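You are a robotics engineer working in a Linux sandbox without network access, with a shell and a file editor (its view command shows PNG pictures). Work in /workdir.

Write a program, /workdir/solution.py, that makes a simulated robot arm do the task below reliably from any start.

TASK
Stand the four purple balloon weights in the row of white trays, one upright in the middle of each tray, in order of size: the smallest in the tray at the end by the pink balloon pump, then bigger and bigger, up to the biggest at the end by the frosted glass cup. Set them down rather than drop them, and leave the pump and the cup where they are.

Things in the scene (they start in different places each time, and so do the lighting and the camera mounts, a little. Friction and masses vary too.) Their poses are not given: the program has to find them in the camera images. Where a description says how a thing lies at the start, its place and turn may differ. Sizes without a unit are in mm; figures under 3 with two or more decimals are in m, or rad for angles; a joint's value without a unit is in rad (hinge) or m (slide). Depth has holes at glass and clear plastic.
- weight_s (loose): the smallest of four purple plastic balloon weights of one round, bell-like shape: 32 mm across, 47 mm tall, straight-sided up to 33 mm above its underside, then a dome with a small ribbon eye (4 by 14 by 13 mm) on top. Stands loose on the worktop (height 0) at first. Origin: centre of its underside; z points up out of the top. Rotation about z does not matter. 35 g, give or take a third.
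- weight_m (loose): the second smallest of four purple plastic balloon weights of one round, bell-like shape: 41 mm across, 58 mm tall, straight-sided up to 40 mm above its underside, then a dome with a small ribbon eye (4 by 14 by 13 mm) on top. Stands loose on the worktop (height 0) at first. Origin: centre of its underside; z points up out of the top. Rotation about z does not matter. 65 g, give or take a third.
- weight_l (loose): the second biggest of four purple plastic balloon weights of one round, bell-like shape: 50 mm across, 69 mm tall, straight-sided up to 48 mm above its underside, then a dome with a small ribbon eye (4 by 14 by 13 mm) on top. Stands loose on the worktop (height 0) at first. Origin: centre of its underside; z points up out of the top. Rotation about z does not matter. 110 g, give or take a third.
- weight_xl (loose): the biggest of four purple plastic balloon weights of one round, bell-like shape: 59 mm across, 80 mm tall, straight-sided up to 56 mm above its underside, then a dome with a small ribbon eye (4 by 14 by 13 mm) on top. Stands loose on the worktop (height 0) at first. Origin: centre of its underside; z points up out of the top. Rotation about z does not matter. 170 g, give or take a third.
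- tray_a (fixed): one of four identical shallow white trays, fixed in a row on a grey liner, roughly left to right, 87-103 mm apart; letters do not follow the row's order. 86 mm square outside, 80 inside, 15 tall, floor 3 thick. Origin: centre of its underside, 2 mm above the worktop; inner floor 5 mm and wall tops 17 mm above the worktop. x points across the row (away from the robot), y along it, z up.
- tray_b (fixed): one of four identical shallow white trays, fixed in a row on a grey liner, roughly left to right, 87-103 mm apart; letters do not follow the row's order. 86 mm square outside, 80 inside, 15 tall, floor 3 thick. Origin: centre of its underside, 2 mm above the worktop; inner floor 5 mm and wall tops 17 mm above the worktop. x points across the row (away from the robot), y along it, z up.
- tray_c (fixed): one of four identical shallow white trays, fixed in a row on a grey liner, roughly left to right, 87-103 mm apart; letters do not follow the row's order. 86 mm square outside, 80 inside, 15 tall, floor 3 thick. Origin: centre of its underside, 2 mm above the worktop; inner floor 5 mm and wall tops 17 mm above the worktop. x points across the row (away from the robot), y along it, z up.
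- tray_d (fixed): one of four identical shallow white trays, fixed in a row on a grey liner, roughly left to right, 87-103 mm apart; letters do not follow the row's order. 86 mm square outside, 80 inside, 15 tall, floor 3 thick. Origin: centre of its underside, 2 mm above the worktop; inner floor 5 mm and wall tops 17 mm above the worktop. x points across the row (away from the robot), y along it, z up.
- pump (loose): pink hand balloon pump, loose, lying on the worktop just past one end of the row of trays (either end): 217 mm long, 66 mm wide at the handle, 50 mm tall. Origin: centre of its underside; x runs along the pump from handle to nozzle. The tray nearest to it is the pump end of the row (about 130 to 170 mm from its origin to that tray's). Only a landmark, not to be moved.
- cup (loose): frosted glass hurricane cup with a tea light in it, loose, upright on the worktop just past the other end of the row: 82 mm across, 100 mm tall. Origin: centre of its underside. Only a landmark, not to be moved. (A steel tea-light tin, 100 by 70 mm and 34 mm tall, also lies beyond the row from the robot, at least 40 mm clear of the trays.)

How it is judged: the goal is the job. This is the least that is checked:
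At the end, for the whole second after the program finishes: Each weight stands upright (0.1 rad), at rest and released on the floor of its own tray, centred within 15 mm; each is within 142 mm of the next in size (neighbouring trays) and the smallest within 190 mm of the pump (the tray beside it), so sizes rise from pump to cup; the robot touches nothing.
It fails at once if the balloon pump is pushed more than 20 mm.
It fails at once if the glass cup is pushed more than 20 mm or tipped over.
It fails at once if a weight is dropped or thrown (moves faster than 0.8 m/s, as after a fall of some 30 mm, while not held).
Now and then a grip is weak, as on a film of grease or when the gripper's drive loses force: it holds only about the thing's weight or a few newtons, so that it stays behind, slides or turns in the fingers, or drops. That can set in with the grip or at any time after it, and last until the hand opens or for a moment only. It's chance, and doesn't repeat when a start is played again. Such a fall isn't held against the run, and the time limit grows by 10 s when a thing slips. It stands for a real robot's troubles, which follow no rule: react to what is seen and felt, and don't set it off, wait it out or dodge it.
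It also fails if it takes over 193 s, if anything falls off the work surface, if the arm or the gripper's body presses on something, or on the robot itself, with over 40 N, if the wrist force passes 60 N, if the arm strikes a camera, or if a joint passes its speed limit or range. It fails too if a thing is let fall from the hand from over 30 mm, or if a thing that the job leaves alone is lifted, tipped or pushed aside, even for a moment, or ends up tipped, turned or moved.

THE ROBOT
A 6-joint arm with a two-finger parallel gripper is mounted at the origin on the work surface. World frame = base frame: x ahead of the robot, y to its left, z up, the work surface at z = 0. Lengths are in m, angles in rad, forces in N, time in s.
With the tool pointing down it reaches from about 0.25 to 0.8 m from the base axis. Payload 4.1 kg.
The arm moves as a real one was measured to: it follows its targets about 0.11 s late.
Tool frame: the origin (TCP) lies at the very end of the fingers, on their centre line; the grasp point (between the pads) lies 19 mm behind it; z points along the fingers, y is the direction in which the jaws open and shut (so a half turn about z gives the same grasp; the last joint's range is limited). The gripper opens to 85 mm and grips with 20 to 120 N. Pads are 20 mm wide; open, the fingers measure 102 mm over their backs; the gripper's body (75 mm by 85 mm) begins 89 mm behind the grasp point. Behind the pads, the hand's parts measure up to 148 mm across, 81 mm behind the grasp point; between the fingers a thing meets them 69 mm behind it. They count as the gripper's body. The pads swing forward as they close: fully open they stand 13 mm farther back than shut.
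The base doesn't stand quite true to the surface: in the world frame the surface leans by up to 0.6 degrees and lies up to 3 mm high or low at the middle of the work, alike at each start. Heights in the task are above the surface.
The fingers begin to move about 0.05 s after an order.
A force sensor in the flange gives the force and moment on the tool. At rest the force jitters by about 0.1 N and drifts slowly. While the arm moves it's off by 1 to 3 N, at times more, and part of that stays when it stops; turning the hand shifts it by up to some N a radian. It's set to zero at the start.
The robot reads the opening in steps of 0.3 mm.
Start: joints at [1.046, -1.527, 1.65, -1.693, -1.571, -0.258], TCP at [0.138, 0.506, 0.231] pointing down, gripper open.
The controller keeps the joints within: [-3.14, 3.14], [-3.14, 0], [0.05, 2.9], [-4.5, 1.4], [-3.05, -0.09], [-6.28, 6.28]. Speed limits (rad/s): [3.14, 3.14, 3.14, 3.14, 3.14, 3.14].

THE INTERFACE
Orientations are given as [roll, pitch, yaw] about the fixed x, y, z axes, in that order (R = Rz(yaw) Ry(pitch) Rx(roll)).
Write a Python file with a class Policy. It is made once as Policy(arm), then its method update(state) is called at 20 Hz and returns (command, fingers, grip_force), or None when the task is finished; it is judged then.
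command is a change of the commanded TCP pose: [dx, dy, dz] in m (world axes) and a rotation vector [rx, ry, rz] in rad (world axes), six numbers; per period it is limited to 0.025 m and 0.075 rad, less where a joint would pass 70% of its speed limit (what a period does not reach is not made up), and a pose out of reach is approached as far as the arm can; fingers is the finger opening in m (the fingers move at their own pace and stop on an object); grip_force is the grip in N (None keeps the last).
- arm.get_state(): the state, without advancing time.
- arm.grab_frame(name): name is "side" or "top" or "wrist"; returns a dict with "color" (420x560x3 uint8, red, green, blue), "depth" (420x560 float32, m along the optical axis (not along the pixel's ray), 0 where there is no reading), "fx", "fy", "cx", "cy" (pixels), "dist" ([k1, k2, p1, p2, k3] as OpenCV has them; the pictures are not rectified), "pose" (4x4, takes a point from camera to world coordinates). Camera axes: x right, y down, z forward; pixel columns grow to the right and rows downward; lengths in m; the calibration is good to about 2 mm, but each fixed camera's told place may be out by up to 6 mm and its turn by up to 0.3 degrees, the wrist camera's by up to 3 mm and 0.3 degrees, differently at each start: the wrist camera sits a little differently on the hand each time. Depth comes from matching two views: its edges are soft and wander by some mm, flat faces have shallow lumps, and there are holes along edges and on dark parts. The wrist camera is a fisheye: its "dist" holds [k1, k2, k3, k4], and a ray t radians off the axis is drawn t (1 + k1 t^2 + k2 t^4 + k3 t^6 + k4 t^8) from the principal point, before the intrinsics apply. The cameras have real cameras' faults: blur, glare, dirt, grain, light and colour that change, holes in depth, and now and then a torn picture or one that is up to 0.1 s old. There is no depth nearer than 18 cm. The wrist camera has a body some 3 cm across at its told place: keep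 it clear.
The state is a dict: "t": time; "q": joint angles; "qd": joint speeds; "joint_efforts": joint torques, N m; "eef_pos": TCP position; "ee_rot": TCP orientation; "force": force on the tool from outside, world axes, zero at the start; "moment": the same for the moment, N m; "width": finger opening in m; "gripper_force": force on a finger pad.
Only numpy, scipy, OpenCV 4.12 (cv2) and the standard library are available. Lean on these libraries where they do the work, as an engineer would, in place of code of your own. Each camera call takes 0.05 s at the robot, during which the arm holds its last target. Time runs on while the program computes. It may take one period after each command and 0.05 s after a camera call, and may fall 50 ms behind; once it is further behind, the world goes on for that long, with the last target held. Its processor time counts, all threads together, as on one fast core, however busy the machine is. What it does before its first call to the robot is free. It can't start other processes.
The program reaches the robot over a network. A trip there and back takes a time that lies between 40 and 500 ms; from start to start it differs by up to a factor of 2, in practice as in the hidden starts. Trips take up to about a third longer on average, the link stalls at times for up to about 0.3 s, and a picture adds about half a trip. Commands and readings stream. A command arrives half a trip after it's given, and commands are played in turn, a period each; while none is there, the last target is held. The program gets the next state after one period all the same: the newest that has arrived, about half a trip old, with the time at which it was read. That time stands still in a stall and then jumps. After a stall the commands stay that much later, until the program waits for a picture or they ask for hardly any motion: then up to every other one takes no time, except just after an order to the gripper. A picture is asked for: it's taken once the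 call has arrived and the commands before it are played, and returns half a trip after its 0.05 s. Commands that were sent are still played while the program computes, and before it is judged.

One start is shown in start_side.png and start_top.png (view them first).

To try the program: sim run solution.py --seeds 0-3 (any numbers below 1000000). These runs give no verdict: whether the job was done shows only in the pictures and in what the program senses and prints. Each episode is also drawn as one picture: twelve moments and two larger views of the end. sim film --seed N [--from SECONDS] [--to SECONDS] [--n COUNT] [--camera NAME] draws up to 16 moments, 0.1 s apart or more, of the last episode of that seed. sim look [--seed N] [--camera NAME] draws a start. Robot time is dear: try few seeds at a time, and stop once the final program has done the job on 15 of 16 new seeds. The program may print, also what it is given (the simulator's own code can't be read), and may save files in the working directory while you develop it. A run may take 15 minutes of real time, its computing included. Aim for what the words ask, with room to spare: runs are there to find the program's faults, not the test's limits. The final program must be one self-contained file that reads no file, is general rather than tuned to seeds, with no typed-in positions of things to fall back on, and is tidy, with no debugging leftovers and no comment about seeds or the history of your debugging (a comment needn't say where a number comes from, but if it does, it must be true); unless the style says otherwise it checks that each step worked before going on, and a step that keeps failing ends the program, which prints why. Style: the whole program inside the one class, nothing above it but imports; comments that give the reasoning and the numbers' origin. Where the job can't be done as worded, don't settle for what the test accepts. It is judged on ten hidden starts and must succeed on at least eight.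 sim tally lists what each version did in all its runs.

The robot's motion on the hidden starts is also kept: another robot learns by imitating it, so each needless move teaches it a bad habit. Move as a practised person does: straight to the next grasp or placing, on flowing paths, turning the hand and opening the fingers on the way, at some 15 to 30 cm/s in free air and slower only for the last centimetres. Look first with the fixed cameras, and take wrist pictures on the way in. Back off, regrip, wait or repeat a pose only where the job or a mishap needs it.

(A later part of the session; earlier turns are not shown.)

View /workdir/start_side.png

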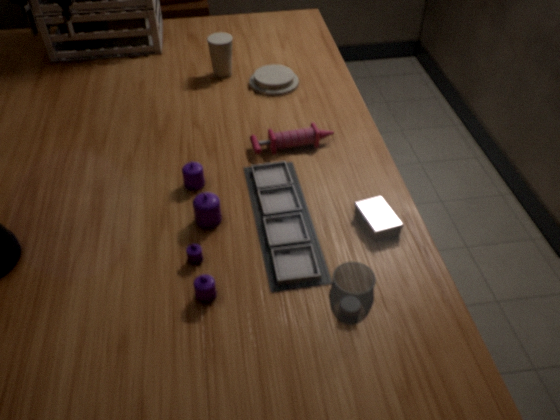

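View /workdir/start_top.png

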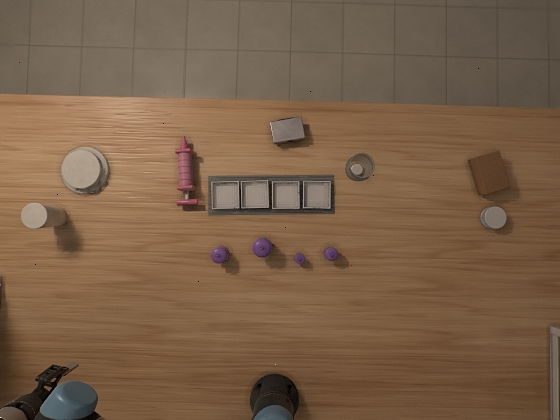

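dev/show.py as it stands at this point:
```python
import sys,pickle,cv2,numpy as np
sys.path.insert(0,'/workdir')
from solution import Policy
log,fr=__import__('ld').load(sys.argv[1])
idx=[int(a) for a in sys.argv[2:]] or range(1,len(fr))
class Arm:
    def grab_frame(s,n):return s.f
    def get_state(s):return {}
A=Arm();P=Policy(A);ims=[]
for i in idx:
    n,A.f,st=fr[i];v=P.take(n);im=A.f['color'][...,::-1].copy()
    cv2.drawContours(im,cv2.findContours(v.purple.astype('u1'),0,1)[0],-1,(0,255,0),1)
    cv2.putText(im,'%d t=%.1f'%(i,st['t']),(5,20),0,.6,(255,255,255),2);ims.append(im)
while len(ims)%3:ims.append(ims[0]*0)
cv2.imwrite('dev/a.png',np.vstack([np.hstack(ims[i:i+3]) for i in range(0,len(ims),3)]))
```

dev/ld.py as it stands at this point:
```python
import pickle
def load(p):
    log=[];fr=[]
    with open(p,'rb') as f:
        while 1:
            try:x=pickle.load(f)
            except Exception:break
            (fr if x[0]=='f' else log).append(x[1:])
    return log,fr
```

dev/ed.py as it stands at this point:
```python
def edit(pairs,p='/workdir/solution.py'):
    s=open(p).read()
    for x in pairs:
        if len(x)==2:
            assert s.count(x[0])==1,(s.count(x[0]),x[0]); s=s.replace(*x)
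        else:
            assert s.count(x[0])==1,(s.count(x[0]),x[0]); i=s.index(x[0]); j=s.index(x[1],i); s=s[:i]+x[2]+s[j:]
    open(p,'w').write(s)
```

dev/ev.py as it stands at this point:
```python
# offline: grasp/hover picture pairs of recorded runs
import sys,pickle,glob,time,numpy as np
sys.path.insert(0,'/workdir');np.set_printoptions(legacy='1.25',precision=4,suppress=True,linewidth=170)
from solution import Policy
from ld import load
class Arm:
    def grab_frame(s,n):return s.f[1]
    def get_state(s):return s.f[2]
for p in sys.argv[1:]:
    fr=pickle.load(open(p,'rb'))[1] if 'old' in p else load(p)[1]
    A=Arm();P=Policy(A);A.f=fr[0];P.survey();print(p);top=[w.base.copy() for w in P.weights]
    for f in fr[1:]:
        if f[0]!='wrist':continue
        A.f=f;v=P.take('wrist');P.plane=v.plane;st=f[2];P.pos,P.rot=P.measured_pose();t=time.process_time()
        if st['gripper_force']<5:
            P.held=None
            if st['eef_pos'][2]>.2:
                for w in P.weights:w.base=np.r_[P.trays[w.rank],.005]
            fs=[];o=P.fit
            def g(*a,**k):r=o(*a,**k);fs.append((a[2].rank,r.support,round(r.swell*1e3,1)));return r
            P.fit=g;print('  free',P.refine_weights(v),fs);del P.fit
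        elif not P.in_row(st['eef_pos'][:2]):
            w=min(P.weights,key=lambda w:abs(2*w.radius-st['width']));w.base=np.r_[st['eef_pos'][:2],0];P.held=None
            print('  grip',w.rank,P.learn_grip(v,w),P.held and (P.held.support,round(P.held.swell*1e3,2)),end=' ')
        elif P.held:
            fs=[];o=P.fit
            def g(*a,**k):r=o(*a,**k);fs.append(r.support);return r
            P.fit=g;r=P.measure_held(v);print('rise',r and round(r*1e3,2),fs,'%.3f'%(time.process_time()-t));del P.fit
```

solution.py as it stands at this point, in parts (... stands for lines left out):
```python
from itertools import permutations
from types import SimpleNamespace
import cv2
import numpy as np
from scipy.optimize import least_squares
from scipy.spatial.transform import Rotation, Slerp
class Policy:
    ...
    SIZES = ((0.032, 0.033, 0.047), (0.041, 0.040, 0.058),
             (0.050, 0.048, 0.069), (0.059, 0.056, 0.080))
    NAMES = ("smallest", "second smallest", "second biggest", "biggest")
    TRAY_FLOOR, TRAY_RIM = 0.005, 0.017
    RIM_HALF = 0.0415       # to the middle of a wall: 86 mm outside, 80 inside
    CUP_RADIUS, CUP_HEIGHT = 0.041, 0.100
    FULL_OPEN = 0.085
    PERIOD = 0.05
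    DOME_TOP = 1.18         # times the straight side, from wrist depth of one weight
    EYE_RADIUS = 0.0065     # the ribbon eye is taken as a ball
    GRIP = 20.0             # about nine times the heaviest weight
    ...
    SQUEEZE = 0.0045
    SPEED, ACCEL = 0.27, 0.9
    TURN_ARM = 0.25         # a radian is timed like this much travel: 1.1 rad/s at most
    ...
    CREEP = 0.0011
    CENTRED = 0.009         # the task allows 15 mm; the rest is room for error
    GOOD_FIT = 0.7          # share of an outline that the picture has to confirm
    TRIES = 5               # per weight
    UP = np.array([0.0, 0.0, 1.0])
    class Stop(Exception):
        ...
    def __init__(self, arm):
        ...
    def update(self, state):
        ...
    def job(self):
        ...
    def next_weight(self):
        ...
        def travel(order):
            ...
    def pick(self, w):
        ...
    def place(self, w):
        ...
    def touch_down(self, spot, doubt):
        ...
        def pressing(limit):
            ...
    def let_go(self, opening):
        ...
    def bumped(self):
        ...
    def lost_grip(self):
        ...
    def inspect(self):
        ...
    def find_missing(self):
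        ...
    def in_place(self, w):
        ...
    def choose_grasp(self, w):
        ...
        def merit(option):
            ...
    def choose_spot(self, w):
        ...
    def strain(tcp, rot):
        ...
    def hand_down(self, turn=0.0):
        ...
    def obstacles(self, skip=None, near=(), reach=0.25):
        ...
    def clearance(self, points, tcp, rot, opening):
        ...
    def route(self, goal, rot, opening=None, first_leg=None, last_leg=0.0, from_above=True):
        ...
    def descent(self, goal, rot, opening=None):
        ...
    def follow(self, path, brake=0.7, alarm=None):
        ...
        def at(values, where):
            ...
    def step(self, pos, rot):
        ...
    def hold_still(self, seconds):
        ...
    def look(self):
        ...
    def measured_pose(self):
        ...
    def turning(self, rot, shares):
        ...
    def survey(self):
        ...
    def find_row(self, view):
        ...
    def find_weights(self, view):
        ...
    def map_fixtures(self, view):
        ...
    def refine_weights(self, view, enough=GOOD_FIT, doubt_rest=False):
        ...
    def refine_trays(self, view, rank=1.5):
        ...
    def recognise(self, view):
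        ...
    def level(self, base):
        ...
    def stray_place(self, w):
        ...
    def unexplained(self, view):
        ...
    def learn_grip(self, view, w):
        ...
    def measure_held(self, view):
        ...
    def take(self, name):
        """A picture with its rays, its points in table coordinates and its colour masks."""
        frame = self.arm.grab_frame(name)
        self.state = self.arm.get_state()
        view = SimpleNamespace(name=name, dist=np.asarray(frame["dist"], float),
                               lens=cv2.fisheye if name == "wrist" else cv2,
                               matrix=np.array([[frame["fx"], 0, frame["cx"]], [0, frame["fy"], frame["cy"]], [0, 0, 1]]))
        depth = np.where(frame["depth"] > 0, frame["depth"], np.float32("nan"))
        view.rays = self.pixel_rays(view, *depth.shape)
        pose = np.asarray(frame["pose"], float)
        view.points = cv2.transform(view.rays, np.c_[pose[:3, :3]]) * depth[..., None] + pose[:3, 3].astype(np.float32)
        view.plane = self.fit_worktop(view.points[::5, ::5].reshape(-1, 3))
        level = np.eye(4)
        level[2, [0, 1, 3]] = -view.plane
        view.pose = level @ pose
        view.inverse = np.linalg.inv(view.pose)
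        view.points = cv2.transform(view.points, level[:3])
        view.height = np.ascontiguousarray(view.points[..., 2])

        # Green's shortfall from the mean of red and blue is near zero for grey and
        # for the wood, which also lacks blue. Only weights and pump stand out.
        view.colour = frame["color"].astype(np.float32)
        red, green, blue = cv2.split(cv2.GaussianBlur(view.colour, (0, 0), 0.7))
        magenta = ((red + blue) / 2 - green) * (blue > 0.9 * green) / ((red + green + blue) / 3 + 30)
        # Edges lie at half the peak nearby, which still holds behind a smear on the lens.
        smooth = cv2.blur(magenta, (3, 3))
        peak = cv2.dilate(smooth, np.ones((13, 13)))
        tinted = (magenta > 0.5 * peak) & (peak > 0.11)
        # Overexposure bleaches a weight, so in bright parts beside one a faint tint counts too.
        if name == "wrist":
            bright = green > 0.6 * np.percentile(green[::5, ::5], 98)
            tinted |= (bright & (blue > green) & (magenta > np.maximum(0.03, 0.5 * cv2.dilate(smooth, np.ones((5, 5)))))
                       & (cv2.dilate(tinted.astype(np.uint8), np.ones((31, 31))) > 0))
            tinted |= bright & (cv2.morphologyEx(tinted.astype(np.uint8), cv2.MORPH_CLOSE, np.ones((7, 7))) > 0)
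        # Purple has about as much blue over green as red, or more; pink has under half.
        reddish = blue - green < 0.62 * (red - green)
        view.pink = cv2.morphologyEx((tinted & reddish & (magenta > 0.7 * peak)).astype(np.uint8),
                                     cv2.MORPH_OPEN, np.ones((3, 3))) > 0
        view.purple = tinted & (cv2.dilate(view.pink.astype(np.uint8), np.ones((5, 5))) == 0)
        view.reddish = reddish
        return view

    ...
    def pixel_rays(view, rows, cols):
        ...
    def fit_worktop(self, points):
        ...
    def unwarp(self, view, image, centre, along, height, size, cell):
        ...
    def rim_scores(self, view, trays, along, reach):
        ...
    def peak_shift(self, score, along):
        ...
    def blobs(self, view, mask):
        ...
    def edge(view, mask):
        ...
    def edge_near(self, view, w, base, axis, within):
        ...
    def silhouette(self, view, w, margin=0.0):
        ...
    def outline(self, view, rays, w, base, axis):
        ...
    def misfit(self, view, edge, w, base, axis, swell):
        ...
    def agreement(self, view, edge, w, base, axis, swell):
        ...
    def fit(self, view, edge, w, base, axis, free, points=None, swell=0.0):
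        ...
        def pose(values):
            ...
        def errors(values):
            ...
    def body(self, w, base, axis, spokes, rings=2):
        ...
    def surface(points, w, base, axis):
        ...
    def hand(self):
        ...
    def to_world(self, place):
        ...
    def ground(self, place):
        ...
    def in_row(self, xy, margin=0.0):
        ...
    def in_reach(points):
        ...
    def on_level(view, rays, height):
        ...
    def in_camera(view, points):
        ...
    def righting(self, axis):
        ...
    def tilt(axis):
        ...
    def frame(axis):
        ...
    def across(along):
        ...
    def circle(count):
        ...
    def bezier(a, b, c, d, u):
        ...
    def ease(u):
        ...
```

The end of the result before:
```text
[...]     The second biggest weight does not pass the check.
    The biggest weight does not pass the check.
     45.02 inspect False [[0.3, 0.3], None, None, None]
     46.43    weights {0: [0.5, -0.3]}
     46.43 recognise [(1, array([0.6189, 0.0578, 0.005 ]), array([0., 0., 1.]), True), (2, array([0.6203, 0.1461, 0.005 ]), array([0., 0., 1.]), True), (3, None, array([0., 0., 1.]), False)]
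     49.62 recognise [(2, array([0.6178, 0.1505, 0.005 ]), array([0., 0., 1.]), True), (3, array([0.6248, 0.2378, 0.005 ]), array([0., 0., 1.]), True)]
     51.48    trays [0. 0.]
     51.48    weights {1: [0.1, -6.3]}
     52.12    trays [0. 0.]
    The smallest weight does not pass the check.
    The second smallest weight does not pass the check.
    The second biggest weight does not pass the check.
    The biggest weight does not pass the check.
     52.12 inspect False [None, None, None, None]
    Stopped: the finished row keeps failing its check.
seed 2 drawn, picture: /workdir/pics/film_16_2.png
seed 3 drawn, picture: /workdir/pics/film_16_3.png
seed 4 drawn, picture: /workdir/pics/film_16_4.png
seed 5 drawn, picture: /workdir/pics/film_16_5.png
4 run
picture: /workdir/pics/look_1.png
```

```bash
cd /workdir; python3 dev/show.py dev/r_9890310.pkl 9 10 11; mv dev/a.png dev/b.png; python3 dev/show.py dev/r_9890109.pkl 8 9 10; python3 -c "
import cv2,numpy as np
cv2.imwrite('dev/a.png',np.vstack([cv2.imread('dev/b.png'),cv2.imread('dev/a.png')]))
import sys;sys.path.insert(0,'dev')
from ld import load
np.set_printoptions(precision=4,suppress=True)
log,fr=load('dev/r_9890316.pkl')
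for st,p,o in log:
    if 26<st['t']<29.3: print('%.2f'%st['t'],st['eef_pos'],st['force'].round(1),'%.4f %.4f %.1f'%(o,st['width'],st['gripper_force']))
print([(round(f[2]['t'],2),f[2]['width'],f[2]['gripper_force']) for f in fr])
log,fr=load('dev/r_9890109.pkl')
for st,p,o in log:
    if 24<st['t']<27.9: print('%.2f'%st['t'],p,st['eef_pos'],st['force'].round(1),'%.4f %.4f %.1f'%(o,st['width'],st['gripper_force']))
"
```

View /workdir/dev/a.png

```text
26.07 [0.6077 0.044  0.102 ] [-0.1 -1.1  0.7] 0.0740 0.0740 0.0
26.09 [0.601  0.0437 0.1019] [ 0.5 -0.8  1.1] 0.0740 0.0740 0.0
26.14 [0.5876 0.0431 0.1011] [-0.6 -0.2  0.3] 0.0740 0.0740 0.0
26.22 [0.5675 0.0421 0.0988] [ 0.1  0.1 -0.1] 0.0740 0.0740 0.0
26.27 [0.5544 0.0415 0.0963] [-0.7 -0.6 -0.6] 0.0740 0.0740 0.0
26.31 [0.5437 0.041  0.0938] [-0.5 -1.2 -0.5] 0.0740 0.0740 0.0
26.34 [0.5355 0.0406 0.0913] [ 0.1 -0.7  0.4] 0.0740 0.0740 0.0
26.37 [0.5295 0.0403 0.0893] [-0.5 -0.8 -0.3] 0.0740 0.0740 0.0
26.37 [0.5295 0.0403 0.0893] [-0.5 -0.8 -0.3] 0.0740 0.0740 0.0
26.37 [0.5295 0.0403 0.0893] [-0.5 -0.8 -0.3] 0.0455 0.0740 0.0
26.50 [0.5032 0.0391 0.0751] [-1.1 -0.4  0.5] 0.0455 0.0740 0.0
26.55 [0.4965 0.0388 0.0682] [-1.5 -1.4 -0.3] 0.0455 0.0740 0.0
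26.59 [0.4928 0.0387 0.062 ] [-1.5 -0.7  0.7] 0.0455 0.0740 0.0
26.64 [0.4904 0.0386 0.0545] [-0.2 -1.   0.4] 0.0455 0.0740 0.0
26.76 [0.4888 0.0385 0.0389] [-0.  -1.2 -0. ] 0.0455 0.0740 0.0
26.80 [0.4886 0.0385 0.0343] [-0.3 -0.4  0.5] 0.0455 0.0740 0.0
26.84 [0.4885 0.0385 0.0304] [-0.3 -1.1  0.6] 0.0740 0.0740 0.0
27.73 [0.4886 0.0385 0.0185] [-0.2 -1.   0.4] 0.0740 0.0493 3.2
27.82 [0.4886 0.0385 0.0185] [ 0.2 -0.9  0.5] 0.0740 0.0493 3.2
27.87 [0.4886 0.0385 0.0185] [ 0.2 -0.9  0.5] 0.0455 0.0493 3.1
27.93 [0.4886 0.0385 0.0185] [-0.1 -0.8  0.2] 0.0455 0.0493 3.0
27.98 [0.4886 0.0385 0.0185] [ 0.1 -0.9  0.3] 0.0455 0.0493 3.0
28.03 [0.4886 0.0385 0.0185] [ 0.  -1.   0.3] 0.0455 0.0493 3.0
28.08 [0.4886 0.0385 0.0185] [ 0.  -0.8  0.5] 0.0455 0.0493 3.0
28.13 [0.4886 0.0385 0.0185] [-0.1 -1.   0.4] 0.0455 0.0493 3.0
28.13 [0.4886 0.0385 0.0185] [-0.1 -1.   0.4] 0.0455 0.0493 3.0
28.18 [0.4886 0.0385 0.0185] [ 0.  -1.   0.6] 0.0455 0.0493 3.0
28.98 [0.4888 0.0384 0.0187] [-0.1 -1.1  3.2] 0.0455 0.0483 21.7
29.05 [0.4888 0.0384 0.0187] [-0.2 -1.   3.3] 0.0455 0.0483 21.7
29.10 [0.4888 0.0384 0.0187] [-0.1 -0.9  3.3] 0.0455 0.0483 21.7
29.18 [0.4888 0.0384 0.0187] [-0.4 -1.   3.3] 0.0455 0.0483 21.7
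29.23 [0.4888 0.0384 0.0187] [-0.3 -1.3  3.2] 0.0455 0.0483 21.7
29.25 [0.4888 0.0384 0.0187] [-0.3 -1.   3. ] 0.0455 0.0483 21.7
[(0.47, 0.08532400000000001, 0.0), (3.92, 0.056026, 0.0), (5.91, 0.030326000000000002, 20.120178232891988), (9.47, 0.030326000000000002, 19.906305615266433), (13.81, 0.039578, 19.538922691826883), (16.34, 0.039578, 20.30093042714725), (20.56, 0.057568, 20.130235225842625), (23.37, 0.057568, 21.968666727061645), (27.68, 0.049344, 3.236073195264453), (28.93, 0.048316000000000005, 21.69908051029779), (31.41, 0.048316000000000005, 21.335816836362937), (34.91, 0.085067, 0.0)]
24.02 [ 0.4768 -0.0968  0.1648] [ 0.4287 -0.207   0.1426] [-0.9 -1.7 -1.3] 0.0545 0.0576 21.9
24.07 [ 0.4822 -0.0845  0.1658] [ 0.4339 -0.1953  0.1465] [-0.4 -1.7 -2.3] 0.0545 0.0576 21.9
24.12 [ 0.4877 -0.0722  0.1666] [ 0.4391 -0.1834  0.1499] [-0.5 -2.7 -1.6] 0.0545 0.0576 21.9
24.12 [ 0.4931 -0.0599  0.1671] [ 0.4391 -0.1834  0.1499] [-0.5 -2.7 -1.6] 0.0545 0.0576 21.9
24.17 [ 0.4985 -0.0475  0.1674] [ 0.4443 -0.1714  0.1529] [-0.6 -1.6 -1.3] 0.0545 0.0576 21.9
24.27 [ 0.5039 -0.0351  0.1676] [ 0.455  -0.1471  0.1579] [-0.3 -1.6 -2. ] 0.0545 0.0576 21.9
24.32 [ 0.5094 -0.0228  0.1675] [ 0.4603 -0.135   0.1599] [-0.8 -0.2 -2.1] 0.0545 0.0576 21.9
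24.35 [ 0.5148 -0.0104  0.1672] [ 0.4639 -0.1268  0.1611] [-0.7 -1.4 -1.8] 0.0545 0.0576 21.9
24.41 [0.5202 0.0019 0.1667] [ 0.4702 -0.1125  0.1629] [-0.5 -0.9 -1.6] 0.0545 0.0576 21.9
24.46 [0.5257 0.0143 0.166 ] [ 0.4756 -0.1003  0.1642] [-0.  -0.3 -2.2] 0.0545 0.0576 21.9
24.48 [0.5311 0.0266 0.1651] [ 0.4774 -0.0962  0.1646] [ 0.4 -1.2 -3. ] 0.0545 0.0576 21.9
24.52 [0.5365 0.0389 0.164 ] [ 0.4828 -0.0839  0.1656] [ 0.1 -1.1 -3.2] 0.0545 0.0576 21.9
24.61 [0.5419 0.0512 0.1626] [ 0.4918 -0.0633  0.1667] [ 0.4 -0.6 -2.4] 0.0545 0.0576 21.9
24.65 [0.5473 0.0635 0.161 ] [ 0.4963 -0.053   0.1671] [ 0.6 -0.9 -2.4] 0.0545 0.0576 21.9
24.71 [0.5527 0.0758 0.1592] [ 0.5026 -0.0386  0.1673] [-0.3 -0.5 -2.2] 0.0545 0.0576 21.9
24.77 [0.5581 0.088  0.157 ] [ 0.5099 -0.0222  0.1672] [-0.  -0.1 -2.2] 0.0545 0.0576 21.9
24.82 [0.5634 0.1002 0.1546] [ 0.5144 -0.0119  0.167 ] [ 0.4 -1.8 -2.2] 0.0545 0.0576 21.9
24.84 [0.5688 0.1124 0.152 ] [ 0.5171 -0.0057  0.1668] [ 0.2 -1.6 -1.8] 0.0545 0.0576 21.9
24.91 [0.5741 0.1244 0.1489] [0.5244 0.0107 0.166 ] [ 0.1 -0.6 -2.7] 0.0545 0.0576 21.9
24.96 [0.5794 0.1364 0.1455] [0.5298 0.0231 0.1651] [-0.1 -0.7 -1.5] 0.0545 0.0576 21.9
25.00 [0.5846 0.1483 0.1417] [0.5343 0.0334 0.1642] [-1.  -0.9 -1.3] 0.0545 0.0576 21.9
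25.07 [0.5898 0.1601 0.1374] [0.5415 0.0498 0.1625] [ 0.6 -1.  -2.3] 0.0545 0.0576 21.9
25.12 [0.5949 0.1717 0.1326] [0.5469 0.062  0.1609] [ 0.2 -0.5  0.3] 0.0545 0.0576 21.9
25.17 [0.5998 0.183  0.1271] [0.5523 0.0743 0.1591] [ 0.4 -1.7 -2.6] 0.0545 0.0576 21.9
25.21 [0.6047 0.1941 0.1209] [0.5568 0.0845 0.1574] [-0.  -2.2 -1.5] 0.0545 0.0576 21.9
25.25 [0.6093 0.2046 0.1137] [0.5612 0.0947 0.1555] [-0.3 -1.8 -2. ] 0.0545 0.0576 21.9
25.30 [0.6135 0.2142 0.1057] [0.5666 0.1068 0.1529] [ 0.3 -1.  -2. ] 0.0545 0.0576 21.9
25.37 [0.617  0.2221 0.097 ] [0.5737 0.1229 0.149 ] [-0.2 -0.6 -1.3] 0.0545 0.0576 21.9
25.42 [0.6196 0.2279 0.0884] [0.579  0.1349 0.1456] [-0.5 -0.1 -1. ] 0.0545 0.0576 21.9
25.47 [0.6212 0.2316 0.0805] [0.5842 0.1468 0.1418] [ 0.7 -0.8 -2.1] 0.0545 0.0576 21.9
25.52 [0.6221 0.2337 0.0737] [0.5894 0.1586 0.1375] [-0.9 -0.3 -1.2] 0.0545 0.0576 21.9
25.52 [0.6225 0.2346 0.0684] [0.5894 0.1586 0.1375] [-0.9 -0.3 -1.2] 0.0545 0.0576 21.9
25.57 [0.6226 0.2349 0.0649] [0.5945 0.1702 0.1327] [ 0.4 -0.  -1.2] 0.0545 0.0576 21.9
25.67 [0.6227 0.235  0.063 ] [0.6043 0.1925 0.121 ] [ 1.1 -0.3 -1. ] 0.0545 0.0576 21.9
25.72 [0.6227 0.235  0.0622] [0.6088 0.2029 0.1139] [ 1.4 -0.1 -0.8] 0.0545 0.0576 21.9
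25.77 [0.6227 0.235  0.062 ] [0.6129 0.2122 0.106 ] [ 0.3  0.2 -1.5] 0.0545 0.0576 21.9
25.82 [0.6227 0.235  0.062 ] [0.6162 0.22   0.0976] [ 0.3  0.3 -1.9] 0.0545 0.0576 21.9
25.87 [0.6227 0.235  0.062 ] [0.6186 0.2259 0.0893] [ 0.7  0.2 -2.4] 0.0545 0.0576 21.9
25.91 [0.6227 0.235  0.062 ] [0.6201 0.2294 0.0828] [ 0.2  0.4 -2.9] 0.0545 0.0576 21.9
25.96 [0.6225 0.2352 0.0601] [0.6211 0.2322 0.0758] [ 0.5 -0.4 -3.3] 0.0545 0.0576 21.9
26.51 [0.6222 0.2355 0.0572] [0.6225 0.235  0.0617] [-0.2 -0.8 -1.7] 0.0545 0.0576 21.9
26.56 [0.622  0.2357 0.0534] [0.6225 0.235  0.0617] [-0.1 -0.9 -1.7] 0.0545 0.0576 21.9
26.59 [0.6219 0.2359 0.0495] [0.6225 0.235  0.0617] [ 0.1 -0.7 -1.8] 0.0545 0.0576 21.9
26.66 [0.6218 0.236  0.046 ] [0.6225 0.235  0.0617] [ 0.1 -0.9 -1.7] 0.0545 0.0576 21.9
26.71 [0.6218 0.236  0.0429] [0.6225 0.235  0.0617] [-0.1 -0.7 -1.8] 0.0545 0.0576 21.9
26.76 [0.6217 0.236  0.0401] [0.6225 0.235  0.0617] [ 0.  -0.8 -1.9] 0.0545 0.0576 21.9
26.80 [0.6217 0.236  0.0377] [0.6226 0.235  0.0616] [-0.3 -0.7 -1.4] 0.0545 0.0576 21.9
26.86 [0.6217 0.236  0.0357] [0.6225 0.2352 0.0604] [ 0.5 -0.5 -1.3] 0.0545 0.0576 21.9
26.91 [0.6217 0.236  0.0341] [0.6223 0.2354 0.0582] [ 0.1 -0.2 -1.2] 0.0545 0.0576 21.9
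26.94 [0.6217 0.236  0.0329] [0.6222 0.2355 0.0562] [-0.  -1.1 -1.5] 0.0545 0.0576 21.9
27.01 [0.6217 0.236  0.0321] [0.6219 0.2357 0.0516] [ 0.  -0.3 -2.1] 0.0545 0.0576 21.9
27.06 [0.6217 0.236  0.0316] [0.6217 0.2359 0.048 ] [ 0.6 -1.5 -2.2] 0.0545 0.0576 21.9
27.12 [0.6217 0.236  0.0313] [0.6216 0.2359 0.0442] [ 0.3 -0.8 -1.8] 0.0545 0.0576 21.9
27.17 [0.6217 0.236  0.0311] [0.6216 0.236  0.0413] [-0.4 -0.5 -2.3] 0.0545 0.0576 21.9
27.21 [0.6217 0.236  0.0311] [0.6216 0.236  0.0392] [-0.4 -0.3 -1.5] 0.0545 0.0576 21.9
27.26 [0.6217 0.236  0.0311] [0.6215 0.236  0.0369] [-0.9 -1.4 -1.7] 0.0545 0.0576 21.9
27.30 [0.6217 0.236  0.0311] [0.6215 0.236  0.0353] [-0.8 -0.4 -1.9] 0.0545 0.0576 21.9
27.36 [0.6217 0.236  0.0311] [0.6215 0.236  0.0336] [-0.2  0.2  0.9] 0.0545 0.0576 18.1
27.41 [0.6217 0.236  0.0311] [0.6219 0.2361 0.0332] [-4.2 -1.5 15.1] 0.0750 0.0573 19.9
27.45 [0.6217 0.236  0.0311] [0.6222 0.2361 0.0331] [-4.4 -1.3 18.5] 0.0750 0.0573 20.2
27.48 [0.6217 0.236  0.0311] [0.6223 0.2362 0.0331] [-4.8 -1.8 20.5] 0.0750 0.0573 20.4
27.51 [0.6217 0.236  0.0331] [0.6224 0.2362 0.0331] [-5.1 -1.6 21.7] 0.0750 0.0573 20.5
27.59 [0.6217 0.236  0.0365] [0.6225 0.2362 0.0331] [-5.2 -1.6 22.4] 0.0750 0.0573 20.6
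27.66 [0.6217 0.236  0.042 ] [0.6226 0.2362 0.0331] [-5.5 -1.6 22.7] 0.0750 0.0573 20.6
27.71 [0.6217 0.236  0.0499] [0.6226 0.2362 0.0331] [-5.4 -1.6 22.3] 0.0750 0.0573 20.6
27.76 [0.6217 0.236  0.0597] [0.6225 0.2362 0.0328] [-0.1 -0.7  0.9] 0.0750 0.0599 0.0
27.81 [0.6217 0.2357 0.0709] [0.6219 0.2361 0.0317] [-0.3 -0.9 -0.4] 0.0750 0.0671 0.0
27.87 [0.6216 0.2326 0.083 ] [0.6217 0.2361 0.0313] [-0.4 -1.  -0.2] 0.0750 0.0745 0.0
```

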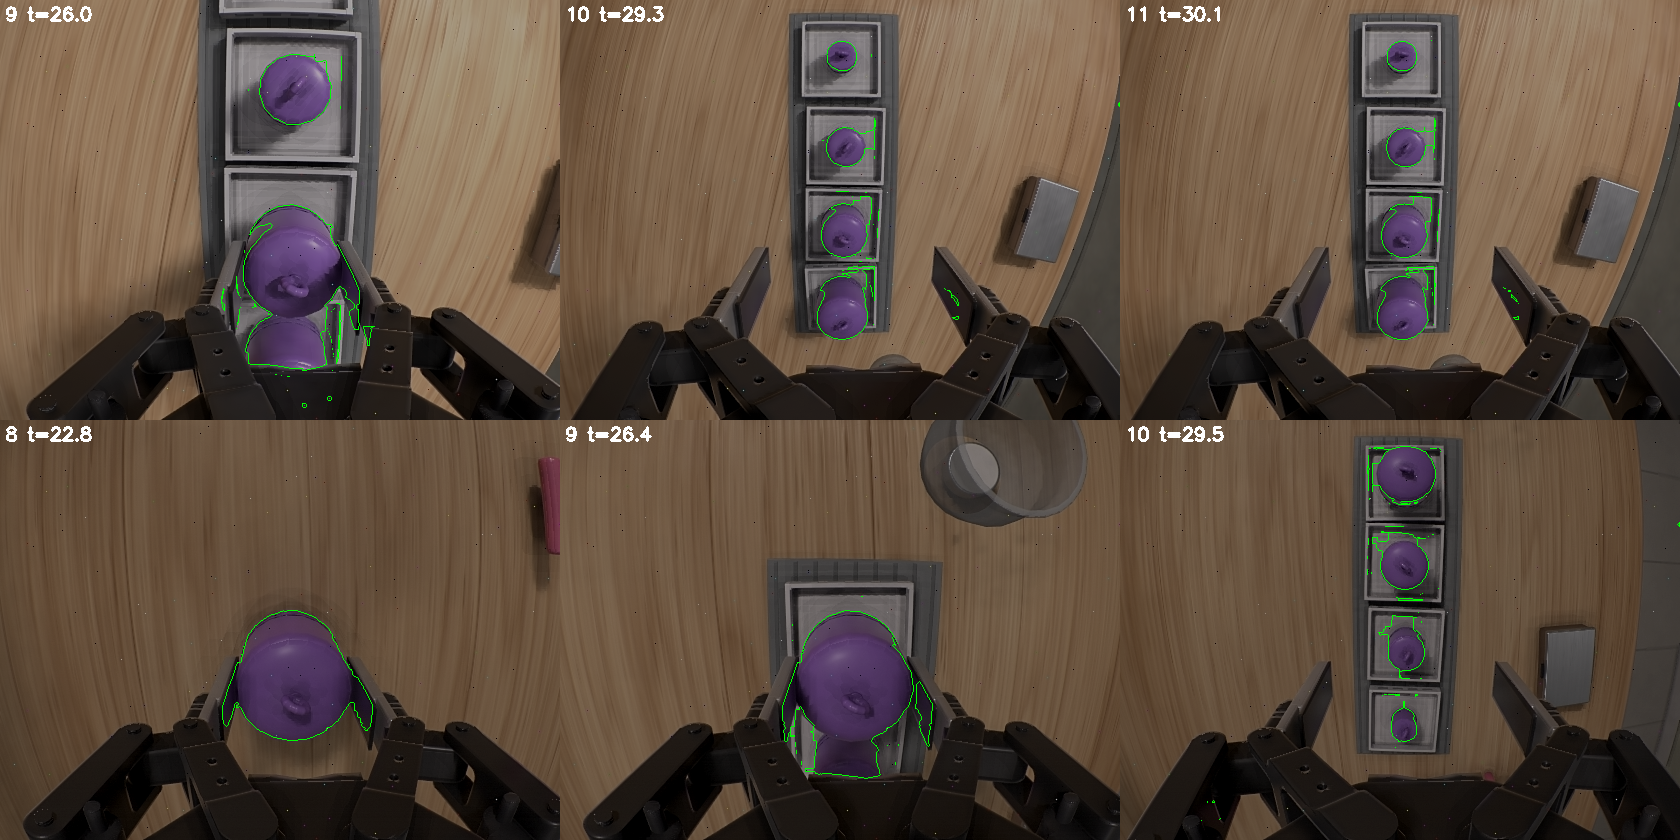

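```bash
cd /workdir/dev; python3 - <<'E'
from ed import edit
edit([
("        smooth = cv2.blur(magenta, (3, 3))\n","        # Purple has about",'''        smooth = cv2.blur(magenta, (7, 7) if name == "wrist" else (3, 3))
        peak = cv2.dilate(smooth, np.ones((13, 13)))
        tinted = (magenta > 0.5 * peak) & (peak > 0.1)
        # In an overexposed picture a weight is bleached where red and blue are
        # cut off at white, so there a faint tint beside a strong one counts too.
        white = np.percentile(red[::5, ::5], 99)
        if name == "wrist" and (red > 0.96 * white).mean() > 0.1:
            bleached = (np.minimum(red, blue) > 0.88 * white) & (cv2.dilate(tinted.astype(np.uint8), np.ones((31, 31))) > 0)
            tinted |= bleached & (magenta > np.maximum(0.025, 0.3 * peak))
            tinted |= bleached & (cv2.morphologyEx(tinted.astype(np.uint8), cv2.MORPH_CLOSE, np.ones((7, 7))) > 0)
'''),
])
s=open('ev.py').read().replace("r.support,round","round(r.support,2),round").replace("fs.append(r.support)","fs.append(round(r.support,2))").replace("(P.held.support,","(round(P.held.support,2),").replace("t=time.process_time()\n","t=time.process_time();c=f[1]['color'][...,0];print('[g %.1f w %d %.2f]'%(1e3*P.ground([.55,0]),np.percentile(c,99),(c>.96*np.percentile(c,99)).mean()),end='')\n")
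s=s.replace("if st['eef_pos'][2]>.2:","if st['eef_pos'][2]>.2:\n                P.refine_trays(v)").replace("P.fit=g;r=P.measure_held(v)","P.refine_trays(v,P.held.weight.rank);P.fit=g;r=P.measure_held(v)").replace("fs);del P.fit\n        elif not","fs);del P.fit\n            if st['eef_pos'][2]>.2:break\n        elif not")
open('ev.py','w').write(s)
E
cd ..; OMP_NUM_THREADS=1 python3 dev/ev.py dev/r_*.pkl dev/old_seed1.pkl; python3 dev/show.py dev/r_9701523.pkl
```

View /workdir/dev/a.png

```text
dev/r_9701523.pkl
[g 0.6 w 173 0.73]  free [2] [(0, 0.33, -1.5), (1, 0.71, -7.4), (2, 1.0, -0.3), (3, 0.0, 0.0)]
[g 0.1 w 173 0.76]  grip 2 True (0.71, -0.54) [g -0.3 w 173 0.66]rise -0.03 [0.88] 0.047
[g -0.3 w 173 0.69]  free [0, 1, 3] [(0, 1.0, 0.2), (1, 1.0, -0.2), (2, 0.0, 0.0), (3, 1.0, -0.6)]
[g -0.2 w 173 0.78]  grip 1 True (0.92, 0.29) [g -0.9 w 173 0.64]rise -0.67 [0.62, 0.75] 0.090
[g -1.0 w 173 0.64]rise -0.69 [0.71, 0.83] 0.096
[g -1.8 w 173 0.66]  grip 3 True (0.83, -0.32) [g 0.2 w 173 0.71]rise 0.11 [0.75] 0.049
dev/r_9890109.pkl
[g -1.7 w 114 0.03]  free [2] [(0, 0.33, -0.6), (1, 0.0, 0.0), (2, 1.0, -0.2), (3, 0.0, 0.0)]
[g -2.2 w 120 0.02]  grip 2 True (0.75, -0.27) [g -2.2 w 117 0.06]rise -0.32 [0.75] 0.065
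[g -3.0 w 129 0.04]  grip 1 True (0.75, -0.12) [g -2.6 w 125 0.03]rise -0.01 [0.71] 0.049
[g -3.0 w 113 0.03]  grip 0 True (0.75, -0.23) [g -3.0 w 123 0.04]rise -0.22 [0.75] 0.048
[g -3.9 w 112 0.11]  grip 3 True (0.79, -0.21) [g -1.6 w 120 0.07]rise 0.75 [0.71] 0.051
[g -1.9 w 114 0.05]  free [0, 1, 2, 3] [(0, 1.0, -0.5), (1, 0.96, -0.1), (2, 1.0, 0.1), (3, 0.75, -0.4)]
dev/r_9890310.pkl
[g 0.3 w 156 0.05]  free [1] [(0, 0.0, 0.0), (1, 0.96, -0.2), (2, 0.0, 0.0), (3, 0.0, 0.0)]
[g 0.3 w 156 0.08]  grip 1 True (0.79, -0.31) [g -0.8 w 163 0.07]rise -0.13 [0.83] 0.061
[g -2.0 w 168 0.03]  grip 3 True (0.75, -0.32) [g -1.6 w 161 0.06]rise -0.13 [0.83] 0.063
[g -2.2 w 161 0.05]  grip 0 True (0.79, -0.35) [g -0.4 w 166 0.09]rise -0.08 [0.83] 0.048
[g -1.2 w 160 0.05]  grip 2 True (0.79, -0.46) [g -1.3 w 164 0.09]rise 0.26 [0.75] 0.050
[g -1.1 w 155 0.06]  free [0, 1, 2, 3] [(0, 0.96, -0.5), (1, 1.0, 0.2), (2, 0.96, -0.2), (3, 0.96, -0.3)]
dev/r_9890316.pkl
[g -1.9 w 167 0.14]  free [0] [(0, 1.0, -0.1), (1, 0.0, 0.0), (2, 0.0, 0.0), (3, 0.0, 0.0)]
[g -1.7 w 167 0.21]  grip 0 True (0.88, -0.15) [g -4.3 w 170 0.18]rise -0.68 [0.92] 0.046
[g -3.7 w 171 0.21]  grip 1 True (0.88, -0.12) [g -4.0 w 170 0.14]rise -0.3 [0.92] 0.043
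[g -4.1 w 172 0.11]  grip 3 True (0.92, -0.28) [g -3.3 w 171 0.23]rise -0.16 [0.88] 0.046
[g -3.3 w 170 0.08]  free [2] [(0, 0.0, 0.0), (1, 0.0, 0.0), (2, 0.83, -0.3), (3, 0.0, 0.0)]
[g -3.3 w 170 0.08]  grip 2 True (0.92, -0.31) [g -3.6 w 173 0.37]rise 0.19 [0.96] 0.047
[g -4.3 w 170 0.11]  free [0, 1, 2, 3] [(0, 1.0, -0.7), (1, 0.96, -0.3), (2, 1.0, -0.1), (3, 0.79, -0.6)]
dev/r_9890352.pkl
[g -3.2 w 173 0.09]  free [3] [(0, 0.0, 0.0), (1, 0.0, 0.0), (2, 0.62, -1.7), (3, 0.75, -0.7)]
[g -3.5 w 173 0.09]  grip 3 True (0.62, -0.83) [g -3.2 w 173 0.08]rise -0.55 [0.54] 0.046
[g -4.3 w 173 0.13]  grip 2 True (0.67, -0.33) [g -3.7 w 173 0.14]rise -0.32 [0.58] 0.047
[g -5.7 w 173 0.25]  grip 0 True (0.75, -0.51) [g -4.8 w 173 0.15]rise 0.07 [0.71] 0.045
[g -5.1 w 173 0.21]  grip 1 True (0.62, -0.42) [g -4.3 w 173 0.15]rise 0.13 [0.67] 0.048
[g -3.8 w 173 0.16]  free [0, 1, 2, 3] [(0, 0.96, -1.0), (1, 0.79, -0.9), (2, 1.0, -0.3), (3, 0.71, -0.6)]
dev/old_seed1.pkl
[g -1.0 w 128 0.04]  free [3] [(0, 0.54, -4.3), (1, 0.0, 0.0), (2, 0.0, 0.0), (3, 0.88, -0.2)]
[g -1.0 w 139 0.04]  grip 3 True (0.83, -0.38) [g -3.1 w 144 0.05]rise -0.13 [0.88] 0.047
[g -3.8 w 149 0.02]  grip 1 True (0.79, -0.28) [g -2.3 w 133 0.05]rise 0.13 [0.79] 0.046
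[g -2.1 w 125 0.08]  grip 0 True (0.92, -0.07) [g -1.7 w 139 0.03]rise -0.35 [0.75, 0.92] 0.074
[g -3.3 w 142 0.04]  grip 2 True (0.79, -0.39) [g -2.7 w 146 0.03]rise 0.56 [0.79] 0.048
[g -2.8 w 137 0.04]  free [0, 1, 2, 3] [(0, 1.0, -0.7), (1, 1.0, 0.0), (2, 0.92, -0.4), (3, 0.92, -0.7)]
```

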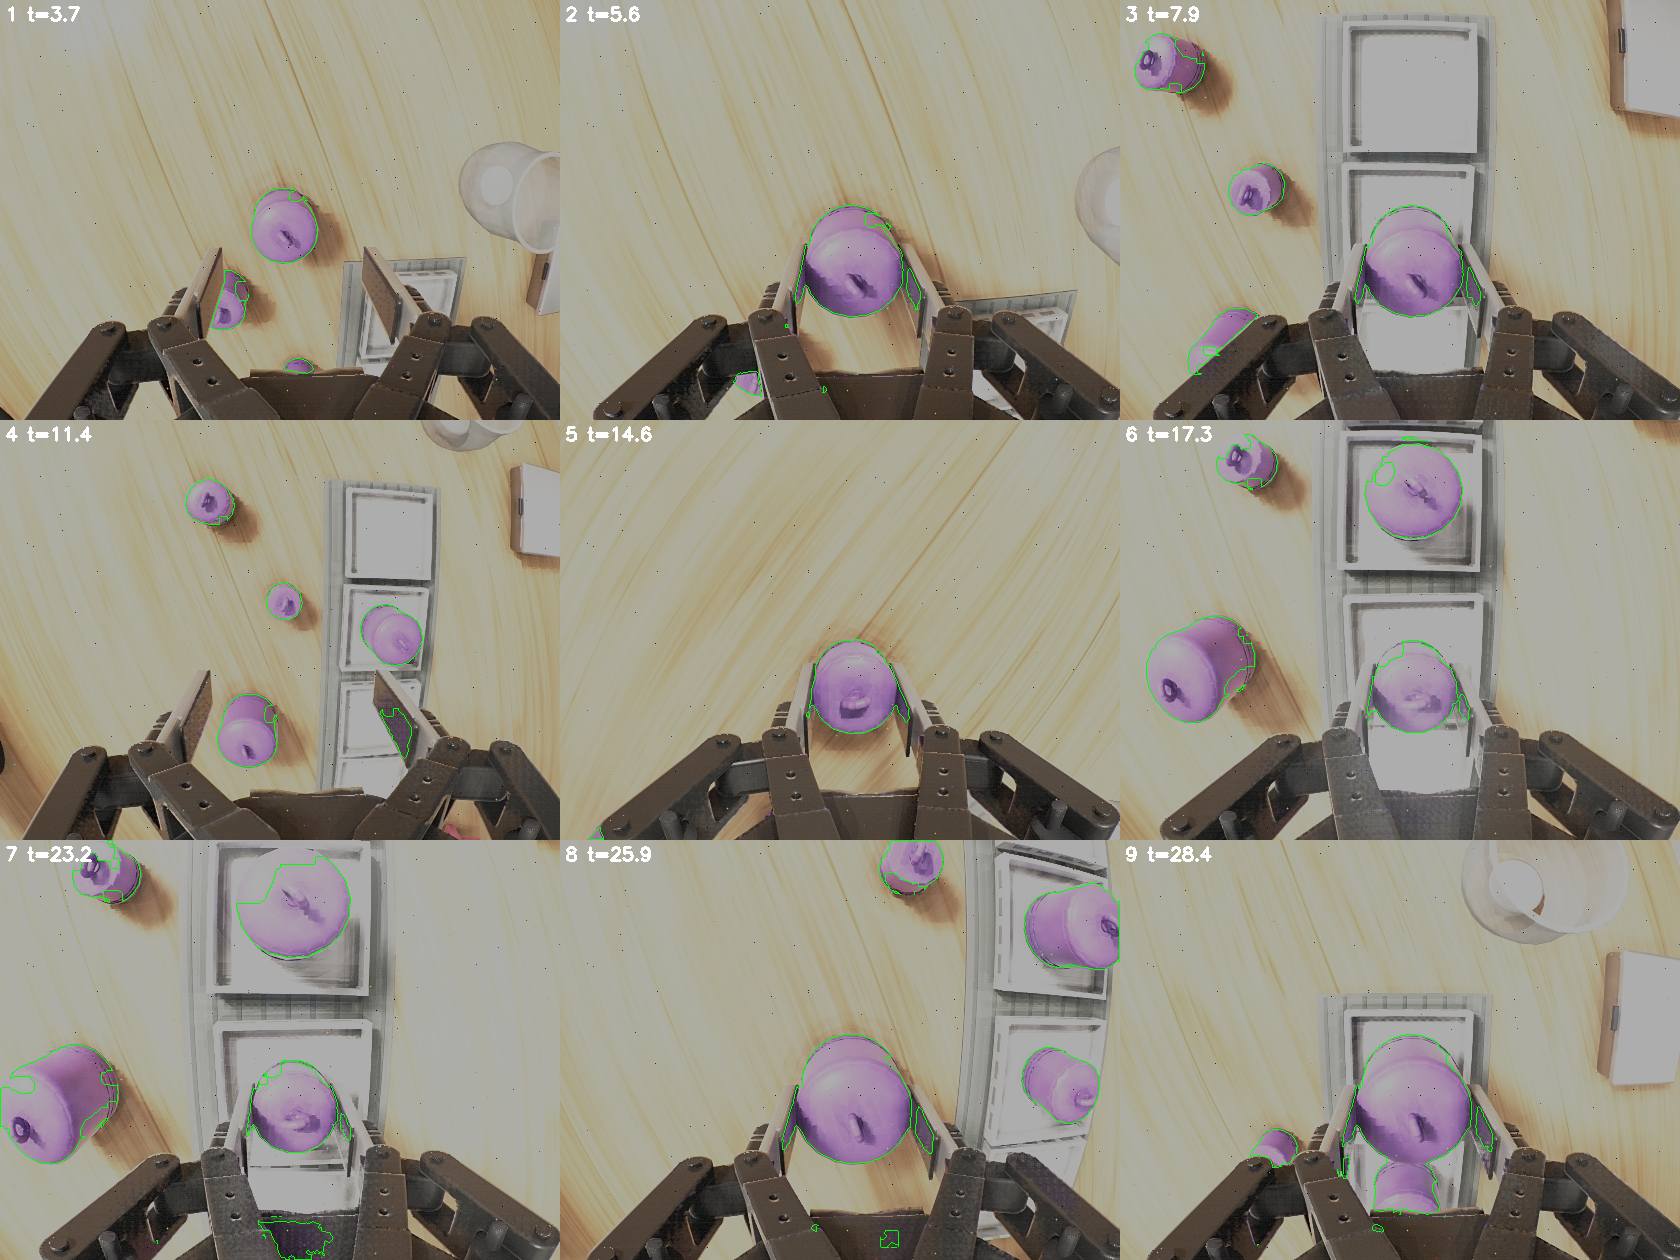

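```bash
cd /workdir; sed -i 's/(red > 0.96 \* white).mean() > 0.1:/(red > 0.96 * white).mean() > 0.25:/' solution.py; cat > dev/t.py <<'E'
import sys,cv2,numpy as np
sys.path.insert(0,'/workdir');np.set_printoptions(legacy='1.25',precision=4,suppress=True,linewidth=170)
from solution import Policy
from ld import load
class Arm:
    def grab_frame(s,n):return s.f[1]
    def get_state(s):return s.f[2]
for p in ['dev/r_9890109.pkl','dev/r_9890310.pkl']:
  fr=load(p)[1];A=Arm();P=Policy(A);A.f=fr[0];P.survey()
  for f in fr[1:11]:
    A.f=f;v=P.take('wrist');P.plane=v.plane;e=f[2]['eef_pos'];pos,rot=P.measured_pose()
    print(e,v.plane,'g@tcp %.1f'%(1e3*P.ground(e)),'resid %.1f'%(1e3*(P.ground(e)+.003*e[0]+.008*e[1])),'cam',((f[1]['pose'][:3,3]-pos)@rot*1000).round(1),f[2]['ee_rot'][2].round(2))
fr=load('dev/r_9890109.pkl')[1]
cv2.imwrite('dev/a.png',np.hstack([cv2.resize(np.clip(fr[i][1]['color'][170:350,200:390,::-1]*1.8,0,255).astype('u1'),None,fx=4,fy=4) for i in (8,9)]))
E
python3 dev/t.py
```

View /workdir/dev/a.png

```text
[0.4404 0.2012 0.1094] [-0.0063 -0.013   0.0018] g@tcp -3.6 resid -0.7 cam [  74.2   -4.7 -189.1] 1.54
[0.4434 0.2007 0.0187] [-0.0061 -0.0127  0.0012] g@tcp -4.0 resid -1.1 cam [  74.2   -4.7 -189. ] 1.54
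[0.6176 0.1437 0.0552] [-0.0062 -0.0123  0.0012] g@tcp -4.4 resid -1.4 cam [  74.2   -4.8 -189.3] 1.54
[0.5179 0.0195 0.0141] [-0.0078 -0.0121  0.0013] g@tcp -3.0 resid -1.3 cam [  74.2   -4.7 -189. ] 1.54
[0.6168 0.0487 0.0478] [-0.007  -0.012   0.0012] g@tcp -3.7 resid -1.4 cam [  74.2   -4.8 -189.1] 1.54
[0.4404 0.0551 0.0137] [-0.0077 -0.0122  0.0013] g@tcp -2.8 resid -1.0 cam [  74.2   -4.7 -189. ] 1.54
[ 0.6119 -0.0444  0.0416] [-0.0076 -0.0113  0.0012] g@tcp -2.9 resid -1.4 cam [  74.2   -4.7 -189.1] 1.54
[ 0.3935 -0.2871  0.0319] [-0.0096 -0.009   0.0013] g@tcp 0.2 resid -0.9 cam [  74.2   -4.7 -189. ] 1.54
[0.6225 0.235  0.0617] [-0.0057 -0.013   0.0015] g@tcp -5.1 resid -1.3 cam [  74.1   -4.8 -190. ] 1.54
[0.6185 0.0978 0.2267] [-0.0069 -0.0122  0.0019] g@tcp -3.5 resid -0.9 cam [  74.3   -4.7 -189. ] 1.54
[0.3913 0.2464 0.1019] [-0.0078 -0.0151  0.0046] g@tcp -2.2 resid 1.0 cam [  74.2   -4.7 -189.2] 1.83
[0.3932 0.2498 0.014 ] [-0.0077 -0.0152  0.0046] g@tcp -2.3 resid 0.9 cam [  74.2   -4.7 -189. ] 1.83
[0.5919 0.0186 0.0509] [-0.0095 -0.0141  0.0044] g@tcp -1.5 resid 0.4 cam [  74.3   -4.8 -189.3] 1.83
[ 0.432  -0.0613  0.0315] [-0.0106 -0.0133  0.0038] g@tcp 0.0 resid 0.8 cam [  74.2   -4.7 -189. ] 1.83
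[ 0.6338 -0.1609  0.0676] [-0.0101 -0.0132  0.0039] g@tcp -0.3 resid 0.3 cam [  74.2   -4.8 -189.1] 1.83
[ 0.5074 -0.1762  0.0174] [-0.0106 -0.0125  0.0036] g@tcp 0.5 resid 0.6 cam [  74.2   -4.7 -189. ] 1.83
[0.5608 0.1124 0.0412] [-0.0088 -0.0145  0.0044] g@tcp -2.1 resid 0.5 cam [  74.2   -4.7 -189.1] 1.83
[0.4527 0.0628 0.0219] [-0.0099 -0.0139  0.0042] g@tcp -1.1 resid 0.8 cam [  74.2   -4.7 -189. ] 1.83
[ 0.6111 -0.0686  0.059 ] [-0.0099 -0.0137  0.0041] g@tcp -1.0 resid 0.3 cam [  74.2   -4.7 -189.3] 1.83
[ 0.6005 -0.024   0.2285] [-0.0097 -0.014   0.0042] g@tcp -1.3 resid 0.3 cam [  74.    -4.7 -188.9] 1.83
```

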